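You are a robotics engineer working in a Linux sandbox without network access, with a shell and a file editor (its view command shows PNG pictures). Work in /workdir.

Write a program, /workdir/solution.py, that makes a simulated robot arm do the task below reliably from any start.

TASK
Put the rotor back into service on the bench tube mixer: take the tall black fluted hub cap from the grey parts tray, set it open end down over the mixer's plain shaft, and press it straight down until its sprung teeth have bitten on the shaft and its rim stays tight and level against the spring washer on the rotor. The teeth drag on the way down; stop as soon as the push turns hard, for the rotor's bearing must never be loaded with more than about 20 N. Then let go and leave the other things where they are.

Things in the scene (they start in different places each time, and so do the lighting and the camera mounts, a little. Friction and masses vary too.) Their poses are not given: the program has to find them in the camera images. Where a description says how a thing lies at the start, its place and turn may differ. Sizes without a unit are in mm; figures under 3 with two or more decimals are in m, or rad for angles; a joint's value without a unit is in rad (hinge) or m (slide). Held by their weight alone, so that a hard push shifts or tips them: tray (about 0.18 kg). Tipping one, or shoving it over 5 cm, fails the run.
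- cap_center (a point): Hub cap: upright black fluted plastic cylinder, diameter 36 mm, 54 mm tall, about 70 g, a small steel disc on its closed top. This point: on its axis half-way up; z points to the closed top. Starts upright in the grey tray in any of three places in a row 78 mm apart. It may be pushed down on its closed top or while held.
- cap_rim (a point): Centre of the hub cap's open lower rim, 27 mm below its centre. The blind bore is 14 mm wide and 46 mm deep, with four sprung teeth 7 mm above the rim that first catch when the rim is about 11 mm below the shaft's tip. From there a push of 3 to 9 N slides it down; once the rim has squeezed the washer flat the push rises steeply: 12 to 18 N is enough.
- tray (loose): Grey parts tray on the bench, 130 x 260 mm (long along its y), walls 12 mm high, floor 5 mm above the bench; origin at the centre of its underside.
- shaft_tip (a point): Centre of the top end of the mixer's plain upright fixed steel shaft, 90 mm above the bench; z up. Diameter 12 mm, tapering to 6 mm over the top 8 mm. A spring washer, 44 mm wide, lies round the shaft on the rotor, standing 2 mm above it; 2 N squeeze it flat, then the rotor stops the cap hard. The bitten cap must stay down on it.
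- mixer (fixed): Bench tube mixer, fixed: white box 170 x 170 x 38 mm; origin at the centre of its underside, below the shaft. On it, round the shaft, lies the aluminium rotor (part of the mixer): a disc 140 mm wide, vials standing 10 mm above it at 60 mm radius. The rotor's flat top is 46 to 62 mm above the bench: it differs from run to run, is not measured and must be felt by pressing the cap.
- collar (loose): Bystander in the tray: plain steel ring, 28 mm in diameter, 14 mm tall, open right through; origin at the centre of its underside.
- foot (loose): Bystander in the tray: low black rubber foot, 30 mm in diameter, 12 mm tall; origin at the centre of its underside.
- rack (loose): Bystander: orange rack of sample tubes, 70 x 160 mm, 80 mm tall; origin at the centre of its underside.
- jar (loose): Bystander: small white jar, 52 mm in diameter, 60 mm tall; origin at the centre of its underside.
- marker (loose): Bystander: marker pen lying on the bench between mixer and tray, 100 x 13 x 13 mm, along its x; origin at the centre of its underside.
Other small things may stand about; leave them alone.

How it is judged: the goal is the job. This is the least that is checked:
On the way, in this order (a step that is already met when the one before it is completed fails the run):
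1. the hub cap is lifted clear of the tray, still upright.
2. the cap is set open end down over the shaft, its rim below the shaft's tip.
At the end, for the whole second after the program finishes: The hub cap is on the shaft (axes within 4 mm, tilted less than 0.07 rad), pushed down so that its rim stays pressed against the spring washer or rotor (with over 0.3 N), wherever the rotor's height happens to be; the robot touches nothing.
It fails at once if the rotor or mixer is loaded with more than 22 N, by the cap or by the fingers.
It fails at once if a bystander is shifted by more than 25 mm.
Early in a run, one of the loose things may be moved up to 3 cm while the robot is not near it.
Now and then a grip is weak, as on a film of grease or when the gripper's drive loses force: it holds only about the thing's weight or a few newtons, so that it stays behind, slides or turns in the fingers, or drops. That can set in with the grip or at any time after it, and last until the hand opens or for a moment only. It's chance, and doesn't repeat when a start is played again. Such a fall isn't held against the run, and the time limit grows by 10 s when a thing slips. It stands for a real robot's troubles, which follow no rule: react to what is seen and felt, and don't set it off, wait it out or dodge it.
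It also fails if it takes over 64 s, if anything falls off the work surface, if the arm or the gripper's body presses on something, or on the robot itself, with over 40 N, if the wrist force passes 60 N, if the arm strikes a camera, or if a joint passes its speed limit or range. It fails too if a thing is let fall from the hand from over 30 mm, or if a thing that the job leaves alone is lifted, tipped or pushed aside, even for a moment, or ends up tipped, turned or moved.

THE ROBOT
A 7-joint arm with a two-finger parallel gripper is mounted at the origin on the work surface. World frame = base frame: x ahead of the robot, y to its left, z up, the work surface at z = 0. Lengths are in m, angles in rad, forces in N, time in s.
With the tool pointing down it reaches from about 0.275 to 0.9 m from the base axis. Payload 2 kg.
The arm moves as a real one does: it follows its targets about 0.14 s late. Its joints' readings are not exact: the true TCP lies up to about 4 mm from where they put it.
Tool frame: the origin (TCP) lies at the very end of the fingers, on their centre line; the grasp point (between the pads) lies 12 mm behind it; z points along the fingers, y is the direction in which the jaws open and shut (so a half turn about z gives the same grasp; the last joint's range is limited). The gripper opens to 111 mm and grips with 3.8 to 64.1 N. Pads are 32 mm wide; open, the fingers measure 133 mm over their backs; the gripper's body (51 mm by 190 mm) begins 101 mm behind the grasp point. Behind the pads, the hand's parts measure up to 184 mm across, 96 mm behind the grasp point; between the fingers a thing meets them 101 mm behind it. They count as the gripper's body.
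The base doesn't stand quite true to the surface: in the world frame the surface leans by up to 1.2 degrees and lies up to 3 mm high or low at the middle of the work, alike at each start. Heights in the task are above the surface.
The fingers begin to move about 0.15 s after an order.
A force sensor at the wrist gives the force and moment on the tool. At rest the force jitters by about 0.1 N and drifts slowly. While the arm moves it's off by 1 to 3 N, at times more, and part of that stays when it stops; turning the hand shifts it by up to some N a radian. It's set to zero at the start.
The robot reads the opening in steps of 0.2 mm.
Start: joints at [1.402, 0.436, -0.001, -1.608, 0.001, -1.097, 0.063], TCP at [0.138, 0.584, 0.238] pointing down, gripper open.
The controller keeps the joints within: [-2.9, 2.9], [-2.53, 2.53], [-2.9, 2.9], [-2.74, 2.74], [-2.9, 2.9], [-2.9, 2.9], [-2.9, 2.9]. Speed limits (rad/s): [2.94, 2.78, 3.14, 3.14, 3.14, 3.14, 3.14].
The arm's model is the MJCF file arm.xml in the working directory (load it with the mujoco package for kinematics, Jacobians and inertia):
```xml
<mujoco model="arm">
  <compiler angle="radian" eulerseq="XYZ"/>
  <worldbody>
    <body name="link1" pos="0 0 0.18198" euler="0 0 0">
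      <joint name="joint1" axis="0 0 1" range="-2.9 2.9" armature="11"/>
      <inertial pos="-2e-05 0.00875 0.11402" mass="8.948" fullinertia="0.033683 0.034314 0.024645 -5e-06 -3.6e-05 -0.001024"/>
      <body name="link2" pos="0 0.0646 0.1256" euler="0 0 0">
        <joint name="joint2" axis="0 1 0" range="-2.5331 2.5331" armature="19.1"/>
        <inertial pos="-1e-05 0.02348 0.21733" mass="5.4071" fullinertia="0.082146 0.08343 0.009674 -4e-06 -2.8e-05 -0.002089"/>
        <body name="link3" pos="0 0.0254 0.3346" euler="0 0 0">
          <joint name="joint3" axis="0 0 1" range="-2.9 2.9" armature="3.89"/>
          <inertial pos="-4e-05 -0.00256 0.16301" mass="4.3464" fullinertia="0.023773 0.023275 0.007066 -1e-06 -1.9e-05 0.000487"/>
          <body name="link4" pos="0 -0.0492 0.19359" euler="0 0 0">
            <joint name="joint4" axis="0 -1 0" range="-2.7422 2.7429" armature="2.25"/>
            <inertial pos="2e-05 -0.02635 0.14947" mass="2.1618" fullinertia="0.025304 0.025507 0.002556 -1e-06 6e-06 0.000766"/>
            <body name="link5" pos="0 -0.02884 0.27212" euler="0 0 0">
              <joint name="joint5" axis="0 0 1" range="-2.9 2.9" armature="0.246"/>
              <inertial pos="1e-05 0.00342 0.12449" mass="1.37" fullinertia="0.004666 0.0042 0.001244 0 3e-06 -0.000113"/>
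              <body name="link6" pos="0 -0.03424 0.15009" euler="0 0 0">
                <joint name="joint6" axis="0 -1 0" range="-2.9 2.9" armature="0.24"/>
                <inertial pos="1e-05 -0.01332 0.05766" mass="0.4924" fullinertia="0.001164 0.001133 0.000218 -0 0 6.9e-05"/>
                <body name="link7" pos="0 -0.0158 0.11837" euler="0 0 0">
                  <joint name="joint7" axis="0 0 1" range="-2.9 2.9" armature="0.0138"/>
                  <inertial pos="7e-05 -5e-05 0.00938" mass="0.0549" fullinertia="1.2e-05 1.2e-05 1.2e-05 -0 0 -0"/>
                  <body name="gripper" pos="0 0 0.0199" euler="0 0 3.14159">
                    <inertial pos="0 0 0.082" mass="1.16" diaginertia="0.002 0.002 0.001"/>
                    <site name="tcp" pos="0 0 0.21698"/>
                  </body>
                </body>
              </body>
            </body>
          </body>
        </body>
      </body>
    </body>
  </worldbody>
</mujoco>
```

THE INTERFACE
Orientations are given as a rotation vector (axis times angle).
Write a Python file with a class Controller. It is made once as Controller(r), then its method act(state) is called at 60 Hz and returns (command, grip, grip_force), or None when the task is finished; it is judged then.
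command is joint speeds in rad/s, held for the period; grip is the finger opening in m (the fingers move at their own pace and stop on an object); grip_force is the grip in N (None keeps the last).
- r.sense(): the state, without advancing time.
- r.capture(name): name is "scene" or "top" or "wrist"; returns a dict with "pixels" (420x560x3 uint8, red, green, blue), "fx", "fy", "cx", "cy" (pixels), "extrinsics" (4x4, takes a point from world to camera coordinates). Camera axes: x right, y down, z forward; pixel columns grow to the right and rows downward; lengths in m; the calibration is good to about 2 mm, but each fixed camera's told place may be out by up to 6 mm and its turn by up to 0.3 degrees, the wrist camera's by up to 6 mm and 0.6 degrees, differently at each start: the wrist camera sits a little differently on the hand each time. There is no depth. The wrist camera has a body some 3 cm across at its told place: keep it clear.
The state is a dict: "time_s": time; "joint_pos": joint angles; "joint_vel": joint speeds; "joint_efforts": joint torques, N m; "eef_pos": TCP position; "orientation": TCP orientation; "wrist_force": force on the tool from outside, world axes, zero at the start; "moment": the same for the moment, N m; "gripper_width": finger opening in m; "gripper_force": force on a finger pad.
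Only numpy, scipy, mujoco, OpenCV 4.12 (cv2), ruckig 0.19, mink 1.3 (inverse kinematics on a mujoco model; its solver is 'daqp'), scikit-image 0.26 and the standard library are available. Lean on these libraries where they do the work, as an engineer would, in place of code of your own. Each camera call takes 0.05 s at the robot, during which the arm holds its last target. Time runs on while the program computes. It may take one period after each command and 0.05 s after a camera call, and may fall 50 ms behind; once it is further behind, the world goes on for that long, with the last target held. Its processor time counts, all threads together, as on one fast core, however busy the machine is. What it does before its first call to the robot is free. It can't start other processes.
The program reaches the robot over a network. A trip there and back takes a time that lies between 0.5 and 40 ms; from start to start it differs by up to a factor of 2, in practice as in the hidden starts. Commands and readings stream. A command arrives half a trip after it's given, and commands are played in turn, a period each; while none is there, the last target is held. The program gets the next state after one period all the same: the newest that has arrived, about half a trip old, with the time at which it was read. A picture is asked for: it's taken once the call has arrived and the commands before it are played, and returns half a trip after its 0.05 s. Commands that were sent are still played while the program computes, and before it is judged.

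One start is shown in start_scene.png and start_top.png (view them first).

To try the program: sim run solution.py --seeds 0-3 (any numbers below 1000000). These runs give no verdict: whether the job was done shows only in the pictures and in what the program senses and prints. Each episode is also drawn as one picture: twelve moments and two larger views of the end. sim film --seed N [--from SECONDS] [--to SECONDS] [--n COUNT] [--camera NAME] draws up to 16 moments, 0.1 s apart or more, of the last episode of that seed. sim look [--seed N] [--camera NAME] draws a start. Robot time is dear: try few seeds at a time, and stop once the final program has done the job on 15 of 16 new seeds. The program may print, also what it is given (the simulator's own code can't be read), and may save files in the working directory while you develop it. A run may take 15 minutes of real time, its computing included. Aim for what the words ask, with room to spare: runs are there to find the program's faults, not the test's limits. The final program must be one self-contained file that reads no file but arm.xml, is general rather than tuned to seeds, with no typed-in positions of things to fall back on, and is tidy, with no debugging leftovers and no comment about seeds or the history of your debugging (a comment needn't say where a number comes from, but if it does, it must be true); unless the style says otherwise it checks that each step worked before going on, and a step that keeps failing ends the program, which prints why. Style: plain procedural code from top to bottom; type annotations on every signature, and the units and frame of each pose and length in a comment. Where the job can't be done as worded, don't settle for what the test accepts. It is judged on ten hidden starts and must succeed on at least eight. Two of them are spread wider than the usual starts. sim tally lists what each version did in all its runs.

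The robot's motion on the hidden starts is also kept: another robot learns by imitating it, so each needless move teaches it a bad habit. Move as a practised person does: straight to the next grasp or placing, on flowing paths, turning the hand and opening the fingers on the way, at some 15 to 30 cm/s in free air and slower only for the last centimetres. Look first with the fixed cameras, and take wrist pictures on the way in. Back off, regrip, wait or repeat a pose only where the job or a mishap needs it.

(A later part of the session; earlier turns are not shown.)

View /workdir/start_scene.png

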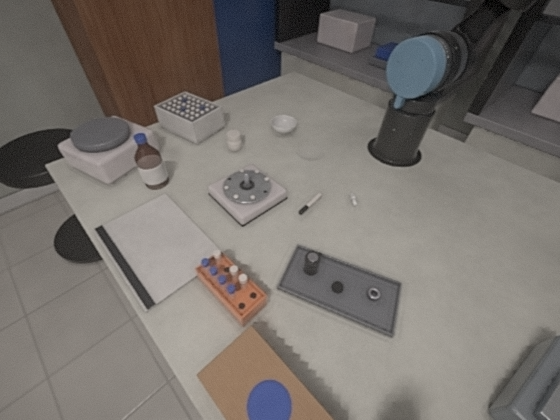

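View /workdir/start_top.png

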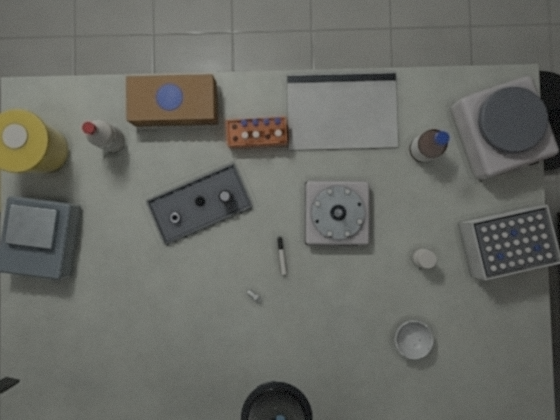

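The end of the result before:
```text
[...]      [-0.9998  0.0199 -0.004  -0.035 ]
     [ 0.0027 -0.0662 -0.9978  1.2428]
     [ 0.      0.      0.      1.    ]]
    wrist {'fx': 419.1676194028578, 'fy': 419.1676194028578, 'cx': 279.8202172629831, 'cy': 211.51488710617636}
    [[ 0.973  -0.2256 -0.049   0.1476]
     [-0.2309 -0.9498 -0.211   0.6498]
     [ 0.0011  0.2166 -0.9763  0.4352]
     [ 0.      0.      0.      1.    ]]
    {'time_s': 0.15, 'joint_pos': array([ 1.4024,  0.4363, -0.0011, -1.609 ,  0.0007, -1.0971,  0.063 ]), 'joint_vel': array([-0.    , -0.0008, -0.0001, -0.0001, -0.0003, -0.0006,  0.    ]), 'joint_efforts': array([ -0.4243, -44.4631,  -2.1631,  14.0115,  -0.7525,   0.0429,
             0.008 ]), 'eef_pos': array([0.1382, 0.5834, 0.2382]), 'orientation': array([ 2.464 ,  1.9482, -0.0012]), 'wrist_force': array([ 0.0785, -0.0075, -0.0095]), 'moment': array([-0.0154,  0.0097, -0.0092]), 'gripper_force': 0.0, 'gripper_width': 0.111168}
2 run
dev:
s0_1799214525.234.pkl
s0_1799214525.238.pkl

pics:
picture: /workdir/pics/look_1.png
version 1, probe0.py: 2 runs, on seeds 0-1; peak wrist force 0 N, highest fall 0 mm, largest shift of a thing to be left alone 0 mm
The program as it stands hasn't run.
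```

```bash
cd /workdir; sed -i '/print/d;/for n in ("scene","top","wrist"):$/d' probe0.py; cat probe0.py; sim run probe0.py --seeds 2-11 | grep -c ran; ls dev; python - <<'E'
import pickle,glob,cv2,numpy as np
from scipy.spatial.transform import Rotation as R
D=[pickle.load(open(f,'rb')) for f in sorted(glob.glob('dev/s0_*'))]
for n in('top','scene'):
    im=[d[n]['pixels'][...,::-1] for d in D][:12]
    cv2.imwrite(f'dev/{n}.png',np.vstack([np.hstack(im[i:i+3]) for i in range(0,12,3)]))
d=D[0];T=np.eye(4);T[:3,:3]=R.from_rotvec(d['state']['orientation']).as_matrix();T[:3,3]=d['state']['eef_pos']
np.set_printoptions(precision=4,suppress=True)
print(T,np.linalg.inv(T)@np.linalg.inv(d['wrist']['extrinsics']))
E
```

View /workdir/dev/top.png

View /workdir/dev/scene.png

View /workdir/pics/look_1.png

```text
import numpy as np, pickle, time, os
class Controller:
    def __init__(s,r):
        d={n:r.capture(n) for n in ("scene","top","wrist")}
        d['state']=r.sense()
        k=len([f for f in os.listdir('dev') if f.startswith('s0_')])
        pickle.dump(d,open(f'dev/s0_{time.time():.3f}.pkl','wb'))
    def act(s,st): return None
10
s0_1799214525.234.pkl
s0_1799214525.238.pkl
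s0_1799215436.639.pkl
s0_1799215437.408.pkl
s0_1799215437.409.pkl
s0_1799215437.429.pkl
s0_1799215441.035.pkl
s0_1799215441.710.pkl
s0_1799215441.711.pkl
s0_1799215441.712.pkl
s0_1799215444.417.pkl
s0_1799215444.831.pkl
[[ 0.2306  0.973  -0.0003  0.1382]
 [ 0.973  -0.2306 -0.0008  0.5834]
 [-0.0009 -0.0001 -1.      0.2382]
 [ 0.      0.      0.      1.    ]] [[-0.0002 -0.9764 -0.2158  0.0666]
 [ 1.     -0.0005  0.0011 -0.0062]
 [-0.0012 -0.2158  0.9764 -0.1971]
 [ 0.      0.      0.      1.    ]]
```

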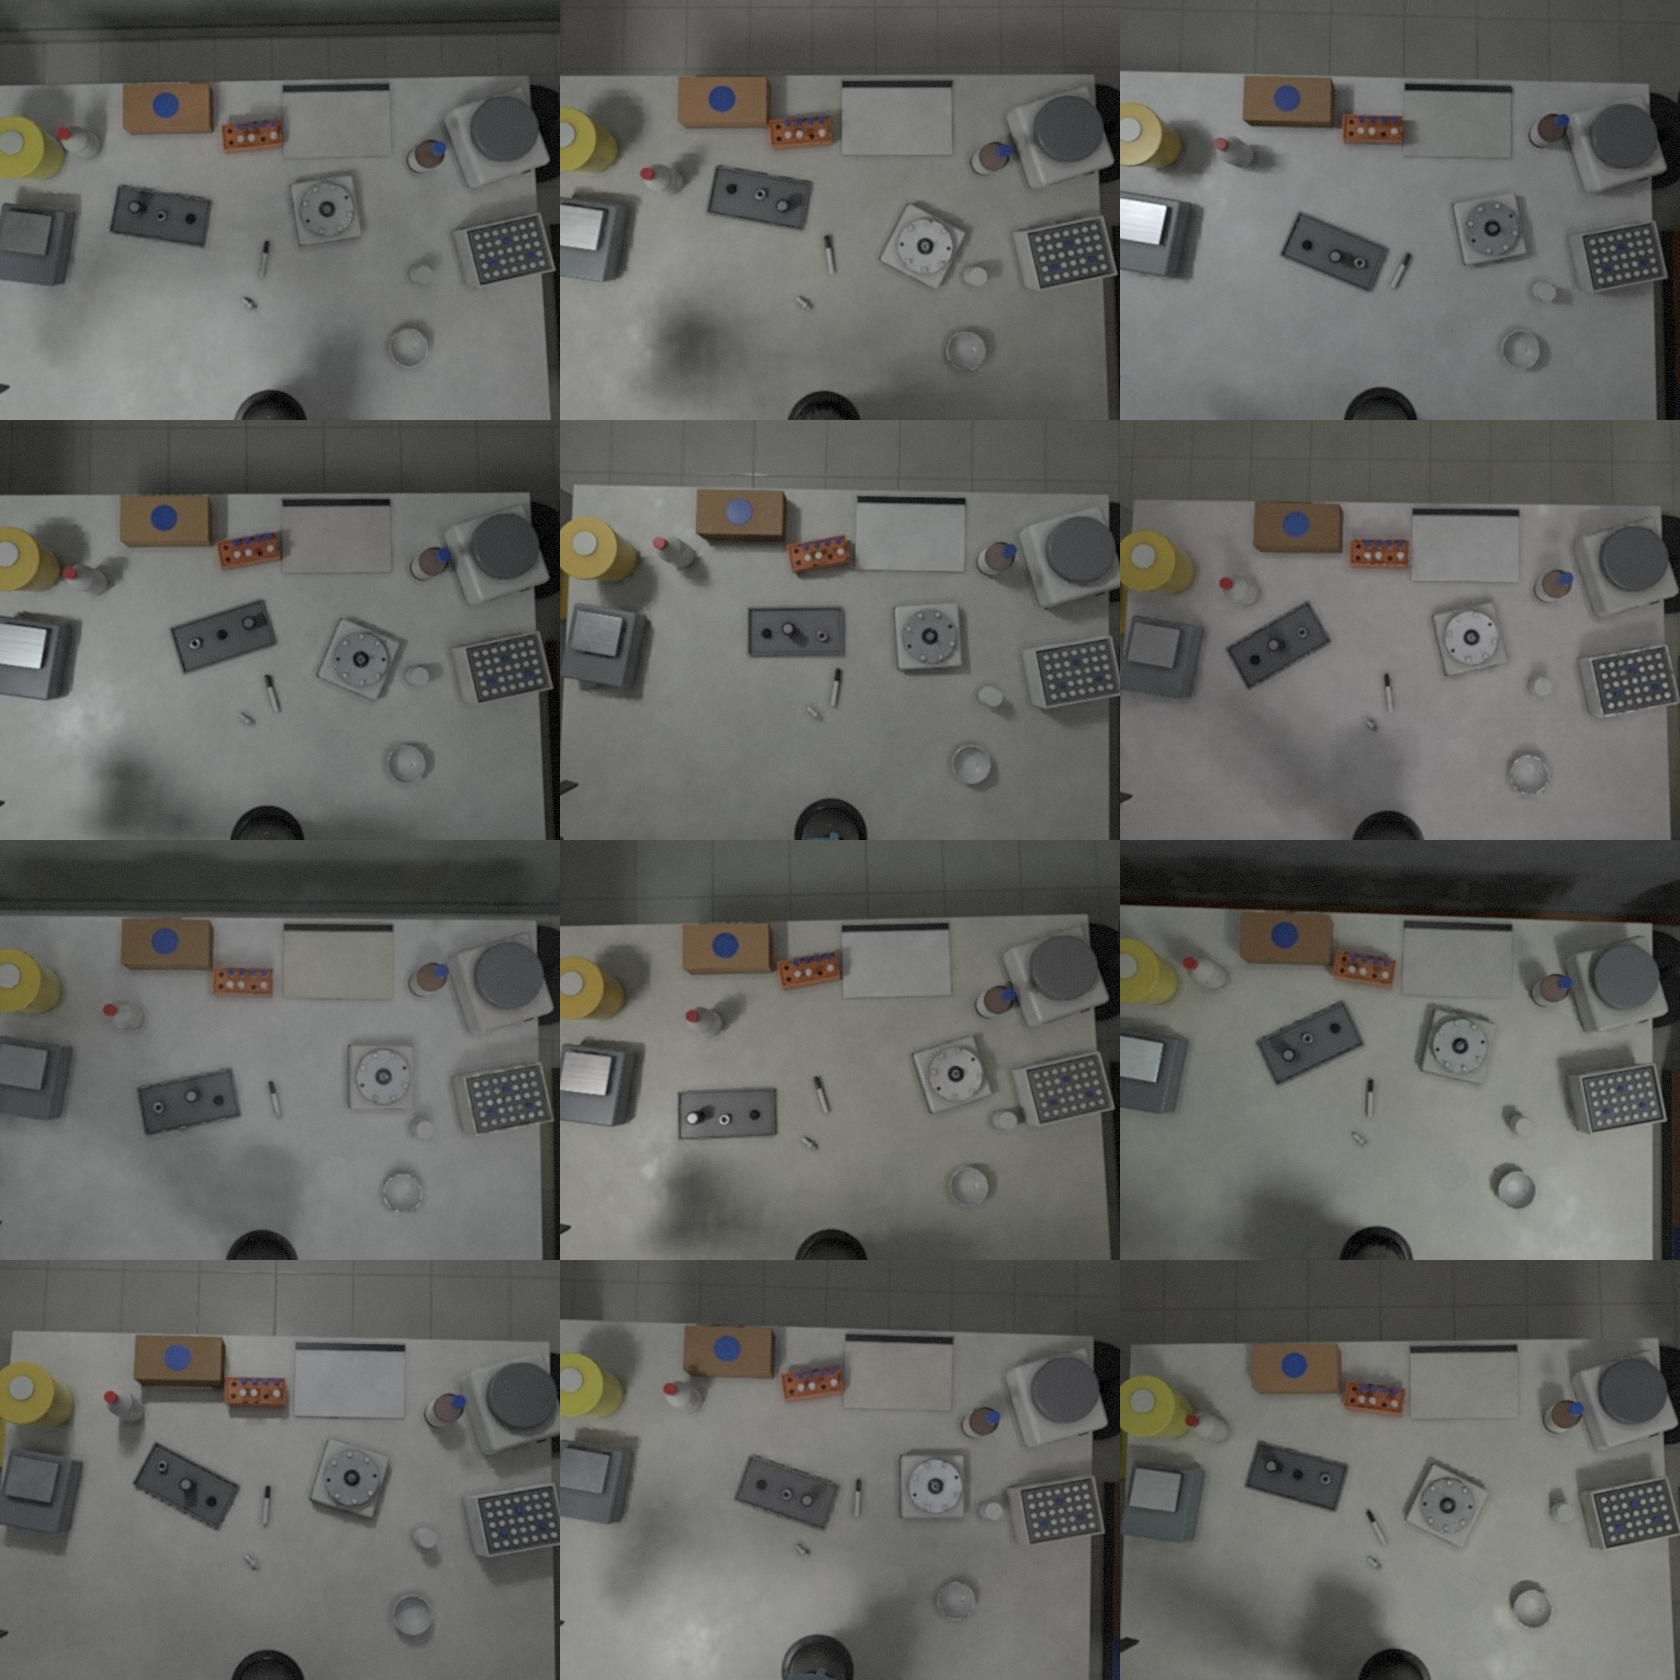

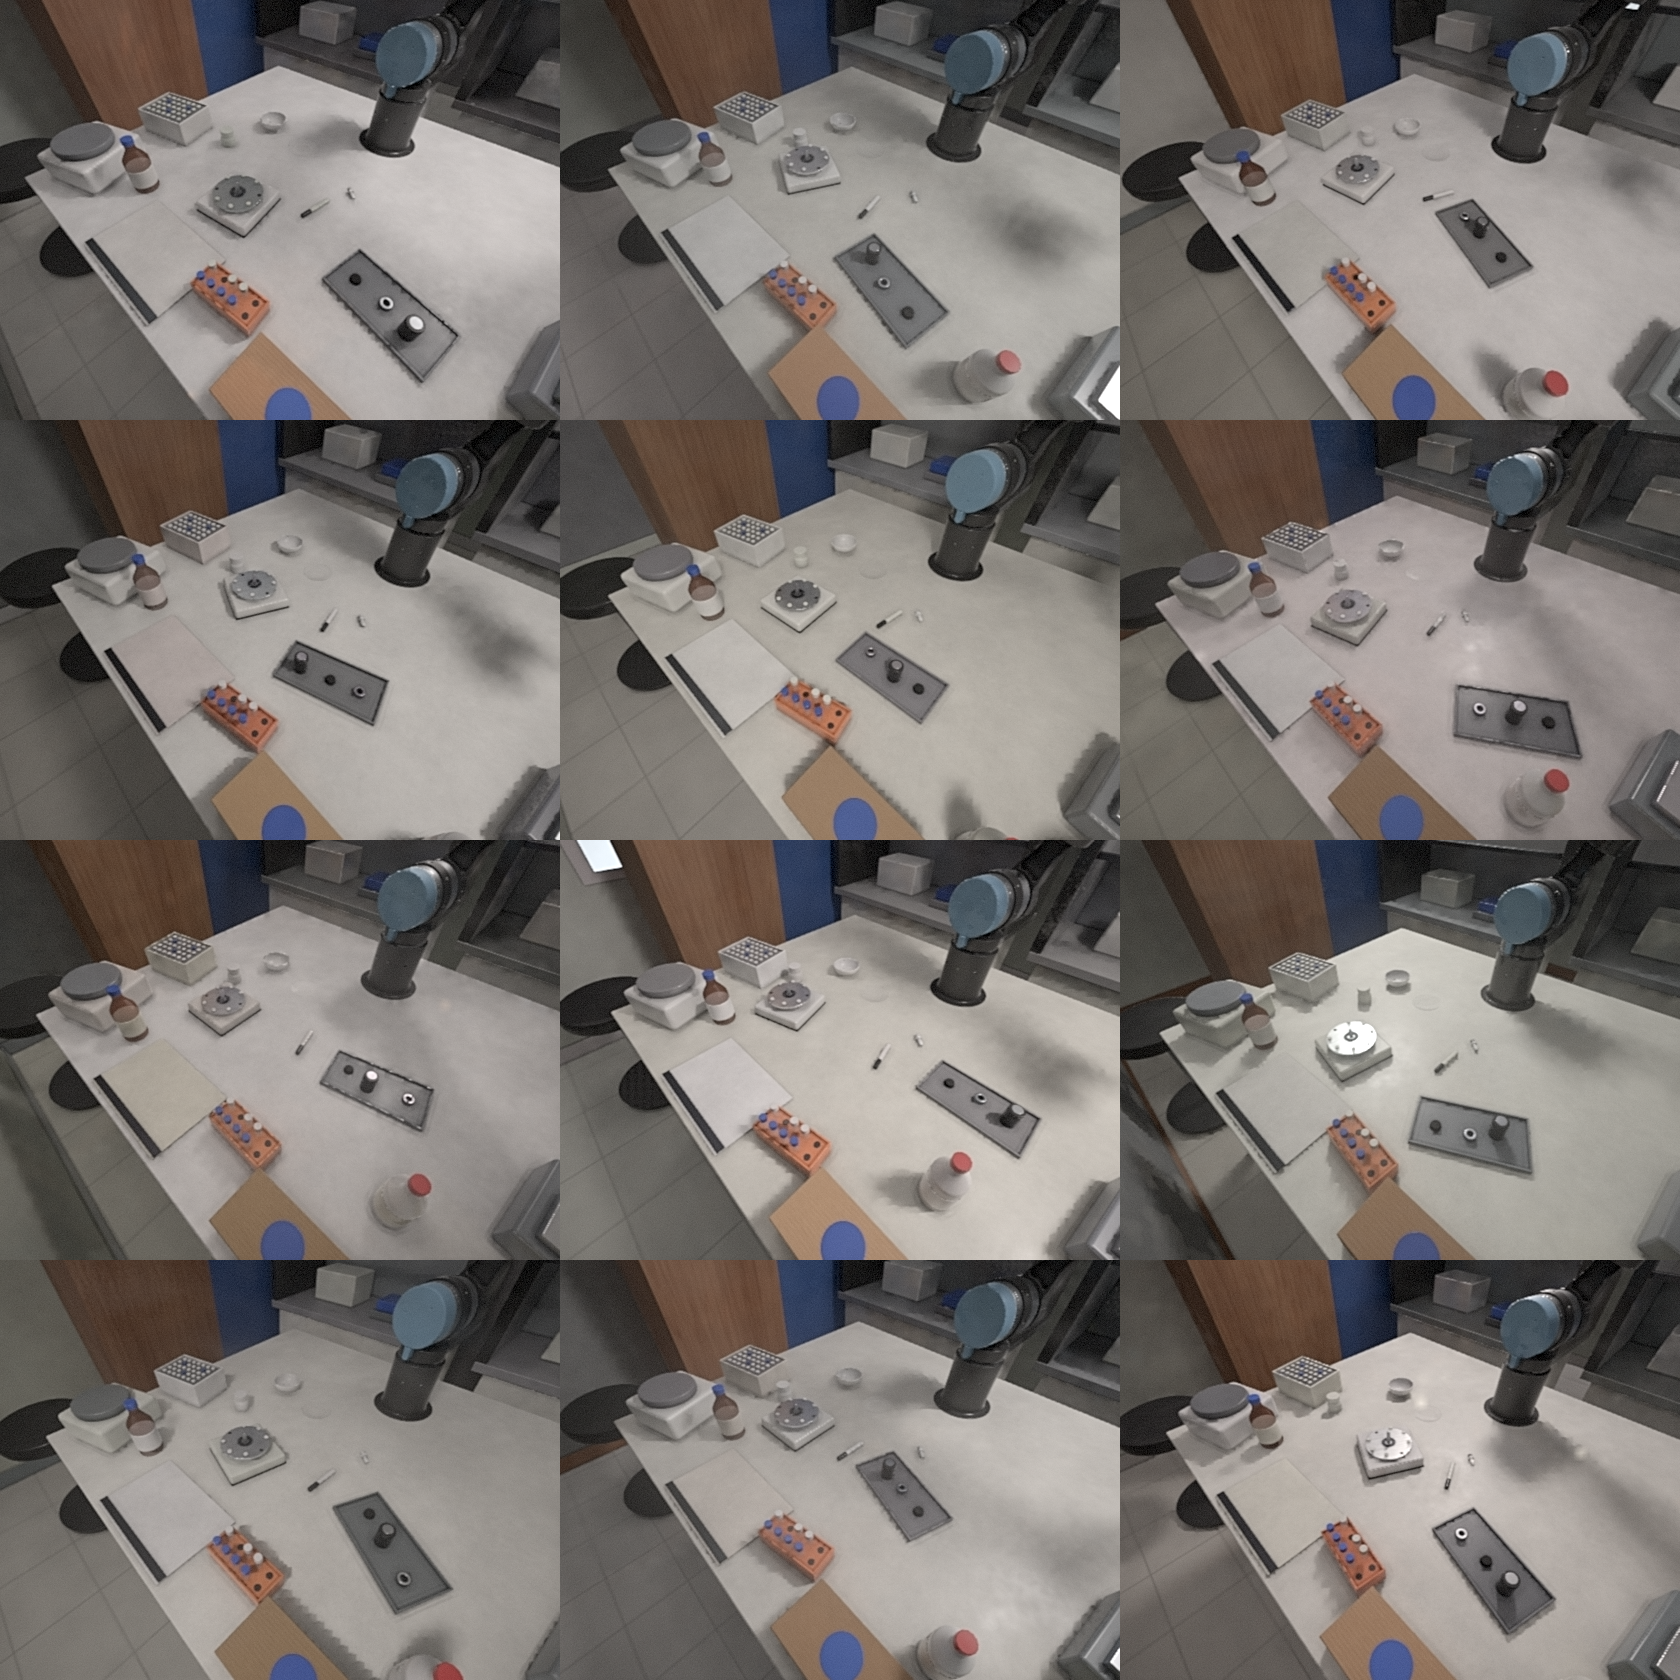

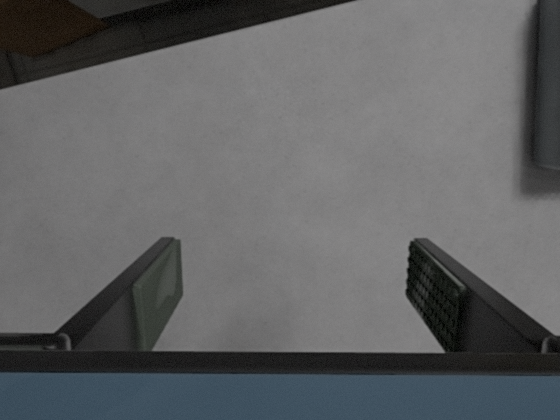

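```bash
cd /workdir; cat > dev/fx.py <<'E'
import pickle,glob,cv2,numpy as np,time
def project(v,p):
    q=p@v['extrinsics'][:3,:3].T+v['extrinsics'][:3,3]
    return np.stack([v['fx']*q[...,0]/q[...,2]+v['cx'],v['fy']*q[...,1]/q[...,2]+v['cy']],-1)
def lg(v): return np.log(v['pixels'].astype(np.float32).mean(2)+8)
S=0.003
xs=np.arange(0.2,0.9,S);ys=np.arange(-0.55,0.55,S)
def plan(v,z):
    X,Y=np.meshgrid(xs,ys,indexing='ij');uv=project(v,np.stack([X,Y,X*0+z],-1)).astype(np.float32)
    return cv2.remap(lg(v),uv[...,0],uv[...,1],cv2.INTER_LINEAR,borderMode=cv2.BORDER_REPLICATE)
def tray(v):
    im=plan(v,0.01);g=np.arange(-54,55)*S;X,Y=np.meshgrid(g,g,indexing='ij');best=(-9,)
    for a in np.radians(np.arange(-90,90,5)):
        u=X*np.cos(a)+Y*np.sin(a);w=-X*np.sin(a)+Y*np.cos(a)
        d=np.maximum(abs(u)-.065,abs(w)-.13)
        k=np.where(d<0,-1.,1.)*(abs(d)<.012); k[k>0]/=(k>0).sum();k[k<0]/=(k<0).sum()
        s=cv2.filter2D(im,-1,k.astype(np.float32));i,j=np.unravel_index(s.argmax(),s.shape)
        best=max(best,(s[i,j],xs[i],ys[j],a))
    return best
def mixer(v):
    im=plan(v,0.055);g=np.arange(-26,27)*S;X,Y=np.meshgrid(g,g,indexing='ij');r=np.hypot(X,Y)
    f=lambda m,I=im:cv2.filter2D(I,-1,(m/m.sum()).astype(np.float32))
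    ring=(r>.027)&(r<.05);m=f(ring);sd=np.sqrt(np.maximum(f(ring,im*im)-m*m,0))
    s=m-f((r>.011)&(r<.02))-2*sd
    i,j=np.unravel_index(s.argmax(),s.shape);b=s[i,j];s[max(i-15,0):i+15,max(j-15,0):j+15]=-9
    return b,xs[i],ys[j],s.max()
if __name__=='__main__':
  D=[pickle.load(open(f,'rb')) for f in sorted(glob.glob('dev/s0_*'))];rows=[]
  for d in D:
    t0=time.time();t=tray(d['top']);m=mixer(d['top']);print(np.round(t,3),np.round(m,3),time.time()-t0)
    row=[]
    for n in('top','scene'):
        for p,w in(([t[1],t[2],.02],130),([m[1],m[2],.055],80)):
            uv=project(d[n],np.array(p));row.append(cv2.resize(cv2.getRectSubPix(d[n]['pixels'],(w,80),tuple(np.round(uv))),None,fx=4,fy=4,interpolation=cv2.INTER_CUBIC))
    rows.append(np.hstack(row))
  cv2.imwrite('dev/z.png',np.vstack(rows[3:9])[...,::-1])
E
python dev/fx.py
```

View /workdir/dev/z.png

```text
[ 0.491  0.566  0.299 -0.175] [ 0.768  0.572 -0.151  0.28 ] 0.1625375747680664
[ 0.409  0.614  0.173 -0.175] [ 0.953  0.482 -0.262  0.228] 0.15750527381896973
[ 0.446  0.464  0.134 -0.349] [ 0.844  0.536 -0.289  0.288] 0.14776873588562012
[0.473 0.551 0.116 0.262] [ 0.945  0.485 -0.25   0.241] 0.14234447479248047
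[0.338 0.551 0.104 0.   ] [ 0.877  0.545 -0.256  0.207] 0.14587974548339844
[0.504 0.536 0.311 0.524] [ 0.945  0.56  -0.211  0.262] 0.15178251266479492
[0.368 0.437 0.2   0.175] [ 0.667  0.512 -0.316  0.211] 0.17105698585510254
[0.289 0.422 0.275 0.   ] [ 1.015  0.512 -0.34   0.326] 0.1697709560394287
[0.414 0.587 0.194 0.436] [ 1.023  0.587 -0.208  0.271] 0.1646888256072998
[ 0.487  0.524  0.233 -0.436] [ 0.904  0.557 -0.205  0.273] 0.16769194602966309
[ 0.305  0.485  0.098 -0.262] [ 0.825  0.515 -0.301  0.185] 0.16461586952209473
[ 0.551  0.56   0.266 -0.262] [ 0.779  0.479 -0.145  0.291] 0.17978954315185547
```

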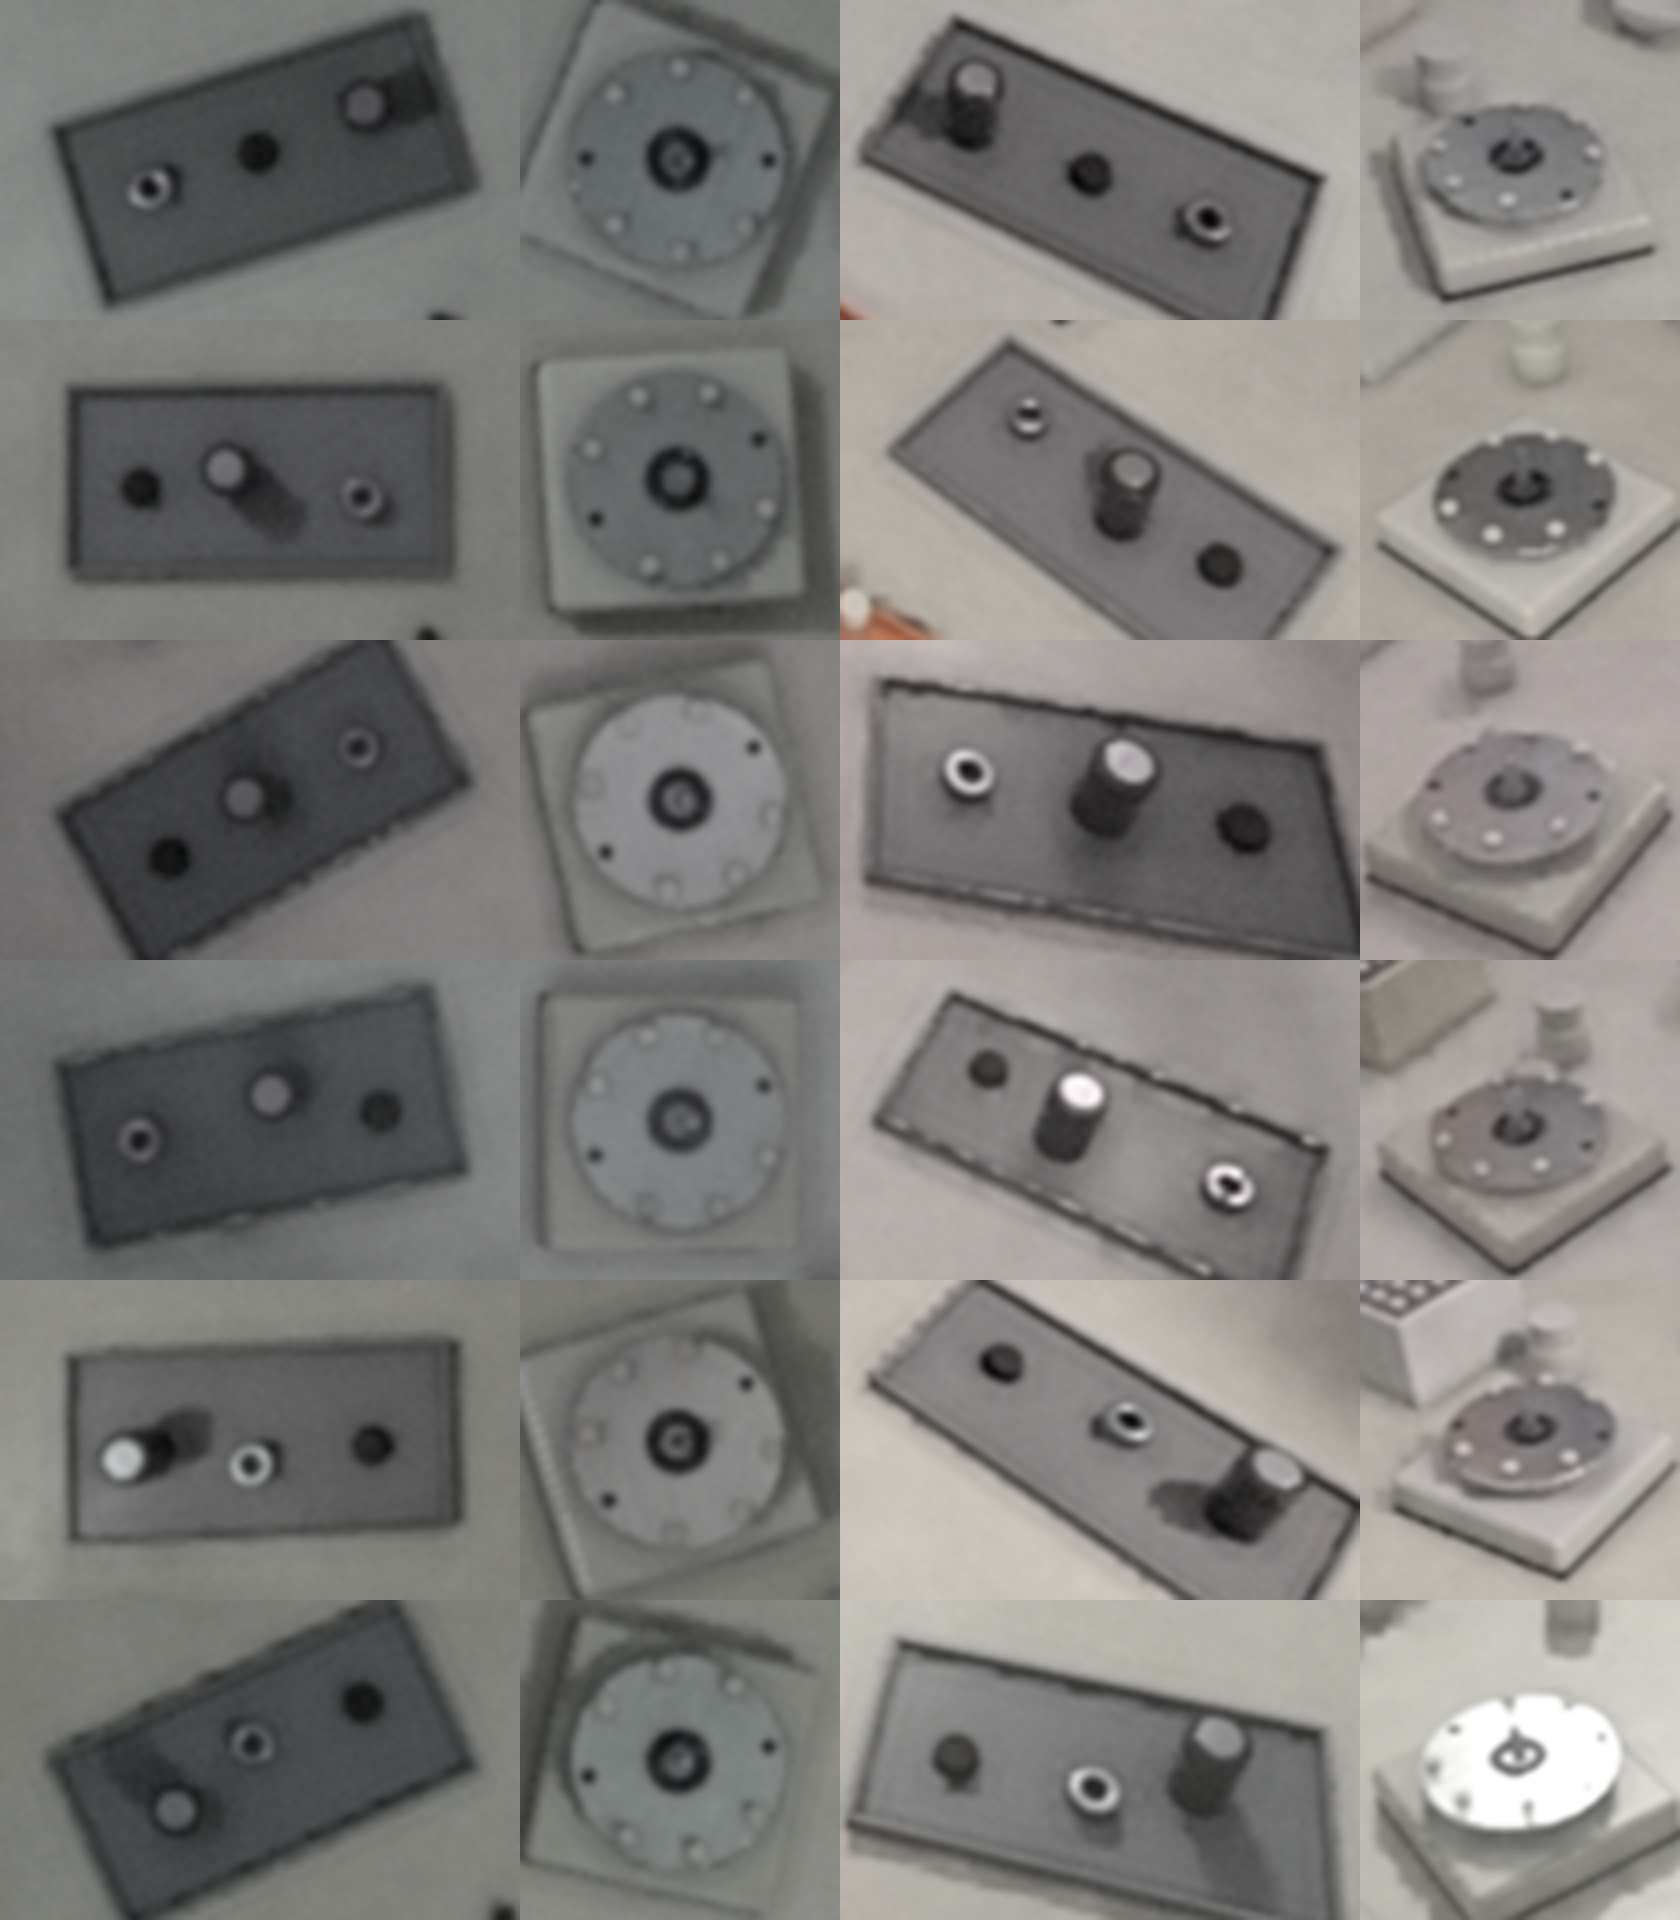

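```bash
cd /workdir; cat > dev/base.py <<'E'
import cv2, mink, mujoco, numpy as np, ruckig, pickle, time
from scipy.spatial.transform import Rotation
from types import SimpleNamespace
cv2.setNumThreads(1)
DT=1/60
def project(v,p):
    q=p@v['extrinsics'][:3,:3].T+v['extrinsics'][:3,3]
    return np.stack([v['fx']*q[...,0]/q[...,2]+v['cx'],v['fy']*q[...,1]/q[...,2]+v['cy']],-1)
def lg(v): return np.log(cv2.cvtColor(v['pixels'],cv2.COLOR_RGB2GRAY).astype(np.float32)+8)
def plan(v,z,xs,ys):
    X,Y=np.meshgrid(xs,ys,indexing='ij');uv=project(v,np.stack([X,Y,X*0+z],-1)).astype(np.float32)
    return cv2.remap(lg(v),uv[...,0],uv[...,1],cv2.INTER_LINEAR,borderMode=cv2.BORDER_REPLICATE)
def rm(im,S,a,b):
    n=int(b/S)+1;g=np.arange(-n,n+1)*S;r=np.hypot(*np.meshgrid(g,g));m=(r>=a)&(r<b)
    return cv2.filter2D(im,-1,(m/m.sum()).astype(np.float32))
def peak(s,xs,ys):
    s=s.copy();i,j=np.unravel_index(s.argmax(),s.shape);b=s[i,j];s[max(i-12,0):i+12,max(j-12,0):j+12]=-9
    return np.array([xs[i],ys[j],b,s.max()])
S=.0025;xs=np.arange(0.25,0.85,S);ys=np.arange(-0.55,0.55,S)
def mixer(v):
    im=plan(v,0.055,xs,ys);m=rm(im,S,.027,.05);sd=np.sqrt(np.maximum(rm(im*im,S,.027,.05)-m*m,0))
    return peak(m-rm(im,S,.011,.02)-2*sd,xs,ys)
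def cap(top,sc):
    out=[]
    for v in(top,sc):
        im=plan(v,.059,xs,ys);out.append(np.minimum(rm(im,S,0,.004),rm(im,S,.006,.011))-rm(im,S,.015,.019))
    side=np.max([rm(plan(sc,z,xs,ys),S,0,.01) for z in(.005,.015,.025)],0)
    im=plan(sc,.01,xs,ys)
    out.append(rm(im,S,.028,.04)-side)
    k=np.ones((11,11),np.uint8)
    return peak(np.minimum(out[0],.4)+cv2.dilate(np.minimum(out[1],out[2]),k),xs,ys),[peak(o,xs,ys) for o in (out[0],np.minimum(out[1],out[2]))]
def rot(p): return Rotation.from_euler('ZYX',[p[3],p[4],np.pi+p[5]]).as_matrix()
def make(r):
    m=mujoco.MjModel.from_xml_path('arm.xml');a=SimpleNamespace(r=r,cfg=mink.Configuration(m),log=[],pics=[],tag='')
    a.task=mink.FrameTask('tcp','site',1.,1.);a.post=mink.PostureTask(m,cost=np.array([0,0,.01,0,0,0,0]),gain=.1)
    a.otg=ruckig.Ruckig(6,DT);a.i=ruckig.InputParameter(6);a.o=ruckig.OutputParameter(6)
    a.s=r.sense();a.cfg.update(a.s['joint_pos']);a.post.set_target(np.zeros(7))
    e=(Rotation.from_rotvec(a.s['orientation'])*Rotation.from_euler('x',np.pi)).as_euler('ZYX')
    a.i.current_position=[*a.s['eef_pos'],*e];a.i.target_position=a.i.current_position
    a.i.max_velocity=[.25]*3+[1.]*3;a.i.max_acceleration=[.8]*3+[3.]*3;a.i.max_jerk=[6.]*3+[20.]*3
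    a.i.synchronization=ruckig.Synchronization.Phase
    a.grip=.111;a.gf=40.
    return a
def step(a,p):
    a.task.set_target(mink.SE3.from_rotation_and_translation(mink.SO3.from_matrix(rot(p)),p[:3]))
    v=mink.solve_ik(a.cfg,[a.task,a.post],DT,'daqp',damping=1e-6);a.cfg.integrate_inplace(v,DT)
    a.s=yield v,a.grip,a.gf
    a.log.append(dict(a.s,ref=p.copy(),tag=a.tag,qref=a.cfg.q.copy()))
def tick(a):
    res=a.otg.update(a.i,a.o);a.o.pass_to_input(a.i)
    yield from step(a,np.array(a.o.new_position));return res==ruckig.Result.Finished
def move(a,p,v=.25,near=0.):
    a.i.target_position=list(p);a.i.max_velocity=[v]*3+[1.]*3
    while not (yield from tick(a)):
        if np.linalg.norm(np.array(a.i.current_position)[:3]-p[:3])<near:return
def wait(a,t):
    for _ in range(int(t/DT)):yield from tick(a)
def snap(a,tag,n='wrist'):
    v=a.r.capture(n);a.pics.append(dict(v,tag=tag,name=n,s=a.s,s2=a.r.sense()));return v
class Controller:
    def __init__(s,r): s.a=make(r);s.g=job(s.a);s.st=False
    def act(s,st):
        try:
            if not s.st: s.st=True;return next(s.g)
            return s.g.send(st)
        except StopIteration:
            f=f'dev/{NAME}_{s.a.id}.pkl';print(f);pickle.dump((s.a.log,s.a.pics),open(f,'wb'));return None
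E
python - <<'E'
import sys,glob;sys.path.insert(0,'dev')
from base import *
np.set_printoptions(precision=3,suppress=True)
for f in sorted(glob.glob('dev/s0_*')):
    d=pickle.load(open(f,'rb'));t=time.time();print(mixer(d['top']),*cap(d['top'],d['scene']),round(time.time()-t,2))
E
```

```text
[ 0.573 -0.153  0.779  0.3  ] [0.588 0.352 1.27  0.603] [array([0.588, 0.355, 0.567, 0.427]), array([0.6  , 0.345, 0.87 , 0.228])] 0.1
[ 0.483 -0.263  0.95   0.241] [0.588 0.102 0.843 0.481] [array([ 0.483, -0.263,  0.591,  0.584]), array([0.58 , 0.102, 0.443, 0.182])] 0.08
[ 0.535 -0.288  0.859  0.301] [0.453 0.122 0.911 0.507] [array([ 0.535, -0.288,  0.677,  0.635]), array([0.45 , 0.13 , 0.511, 0.281])] 0.08
[ 0.485 -0.25   0.951  0.298] [0.583 0.04  1.003 0.589] [array([ 0.485, -0.248,  0.608,  0.546]), array([0.588, 0.042, 0.603, 0.269])] 0.08
[ 0.545 -0.255  0.897  0.236] [0.553 0.117 0.908 0.58 ] [array([0.555, 0.12 , 0.67 , 0.607]), array([0.558, 0.127, 0.508, 0.252])] 0.08
[ 0.56  -0.213  0.938  0.269] [0.533 0.307 1.181 0.471] [array([0.535, 0.31 , 0.577, 0.567]), array([0.535, 0.312, 0.781, 0.223])] 0.08
[ 0.513 -0.318  0.666  0.232] [0.453 0.182 1.172 0.383] [array([0.455, 0.182, 0.553, 0.384]), array([0.46 , 0.187, 0.772, 0.198])] 0.09
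[ 0.513 -0.34   1.004  0.336] [0.41  0.352 0.975 0.494] [array([0.415, 0.352, 0.856, 0.557]), array([0.405, 0.355, 0.575, 0.222])] 0.09
[ 0.588 -0.208  1.024  0.276] [0.55  0.237 0.962 0.439] [array([0.553, 0.24 , 0.677, 0.62 ]), array([0.558, 0.242, 0.562, 0.176])] 0.08
[ 0.555 -0.205  0.919  0.291] [0.523 0.222 0.935 0.464] [array([0.525, 0.222, 0.635, 0.539]), array([0.528, 0.23 , 0.535, 0.208])] 0.08
[ 0.515 -0.3    0.821  0.198] [0.468 0.037 0.622 0.443] [array([0.468, 0.04 , 0.431, 0.358]), array([0.57 , 0.547, 0.351, 0.222])] 0.08
[ 0.478 -0.145  0.795  0.297] [0.583 0.317 1.206 0.536] [array([0.585, 0.322, 0.697, 0.512]), array([0.593, 0.322, 0.806, 0.296])] 0.08
```

```bash
cd /workdir; cat dev/base.py - > probe1.py <<'E'
NAME='p1'
def job(a):
    top=snap(a,'top','top');sc=snap(a,'scene','scene');snap(a,'start')
    c=cap(top,sc)[0][:2];m=mixer(top)[:2];a.id=f'{int(c[0]*1000)}_{int(c[1]*1000)}'
    yaw=-np.pi/4;ex=np.array([np.cos(yaw),np.sin(yaw)]);P=lambda xy,z:np.array([*xy,z,yaw,0,0])
    yield from move(a,P(c,.11),near=.05);snap(a,'in50')
    yield from move(a,P(c,.11),near=.01);snap(a,'in10')
    yield from move(a,P(c,.11));yield from wait(a,.4);snap(a,'above')
    a.grip=.075
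    yield from move(a,P(c,.034),.1);yield from wait(a,.3);snap(a,'down')
    a.grip=.0;a.tag='close';yield from wait(a,1.2);snap(a,'closed');a.tag='lift'
    yield from move(a,P(c,.145),near=.04);snap(a,'lifted');a.tag='carry'
    yield from move(a,P(m-ex*.04,.145),near=.03);snap(a,'m30')
    yield from move(a,P(m-ex*.04,.145));yield from wait(a,.4);snap(a,'m')
    yield from move(a,P(m-ex*.025,.135));yield from wait(a,.4);snap(a,'m2')
    yield from move(a,P(m,.135));yield from wait(a,.4);snap(a,'m3');snap(a,'m3s','scene')
E
sim run probe1.py --seeds 0-3
cat > dev/sheet.py <<'E'
import pickle,sys,cv2,numpy as np
log,pics=pickle.load(open(sys.argv[1],'rb'));ims=[]
for p in pics[2:]:
    im=p['pixels'][...,::-1].copy();cv2.putText(im,p['tag'],(5,20),0,.6,(0,255,255));ims.append(im)
while len(ims)%3:ims.append(ims[0]*0)
cv2.imwrite('dev/z.png',np.vstack([np.hstack(ims[i:i+3]) for i in range(0,len(ims),3)]))
E
python dev/sheet.py $(ls dev/p1_* | head -1)
```

View /workdir/dev/z.png

```text
seed 0: ran (12.02 s, 0.06 s of it while the program computed)
  peaks (forces smoothed over 0.04 s; joint_speed as a share of its limit): {'wrist_N': 2.0, 'joint_speed': 0.21}
  printed:
    dev/p1_587_102.pkl
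seed 1: ran (12.57 s, 0.06 s of it while the program computed)
  peaks (forces smoothed over 0.04 s; joint_speed as a share of its limit): {'wrist_N': 1.91, 'joint_speed': 0.21}
  printed:
    dev/p1_587_352.pkl
seed 2: ran (12.2 s, 0.06 s of it while the program computed)
  peaks (forces smoothed over 0.04 s; joint_speed as a share of its limit): {'wrist_N': 1.79, 'joint_speed': 0.2}
  printed:
    dev/p1_452_122.pkl
seed 3: ran (12.12 s, 0.12 s of it while the program computed)
  peaks (forces smoothed over 0.04 s; joint_speed as a share of its limit): {'wrist_N': 2.01, 'joint_speed': 0.2}
  printed:
    dev/p1_552_117.pkl
seed 0 drawn, picture: /workdir/pics/film_16_0.png
seed 1 drawn, picture: /workdir/pics/film_16_1.png
seed 2 drawn, picture: /workdir/pics/film_16_2.png
seed 3 drawn, picture: /workdir/pics/film_16_3.png
4 run
```

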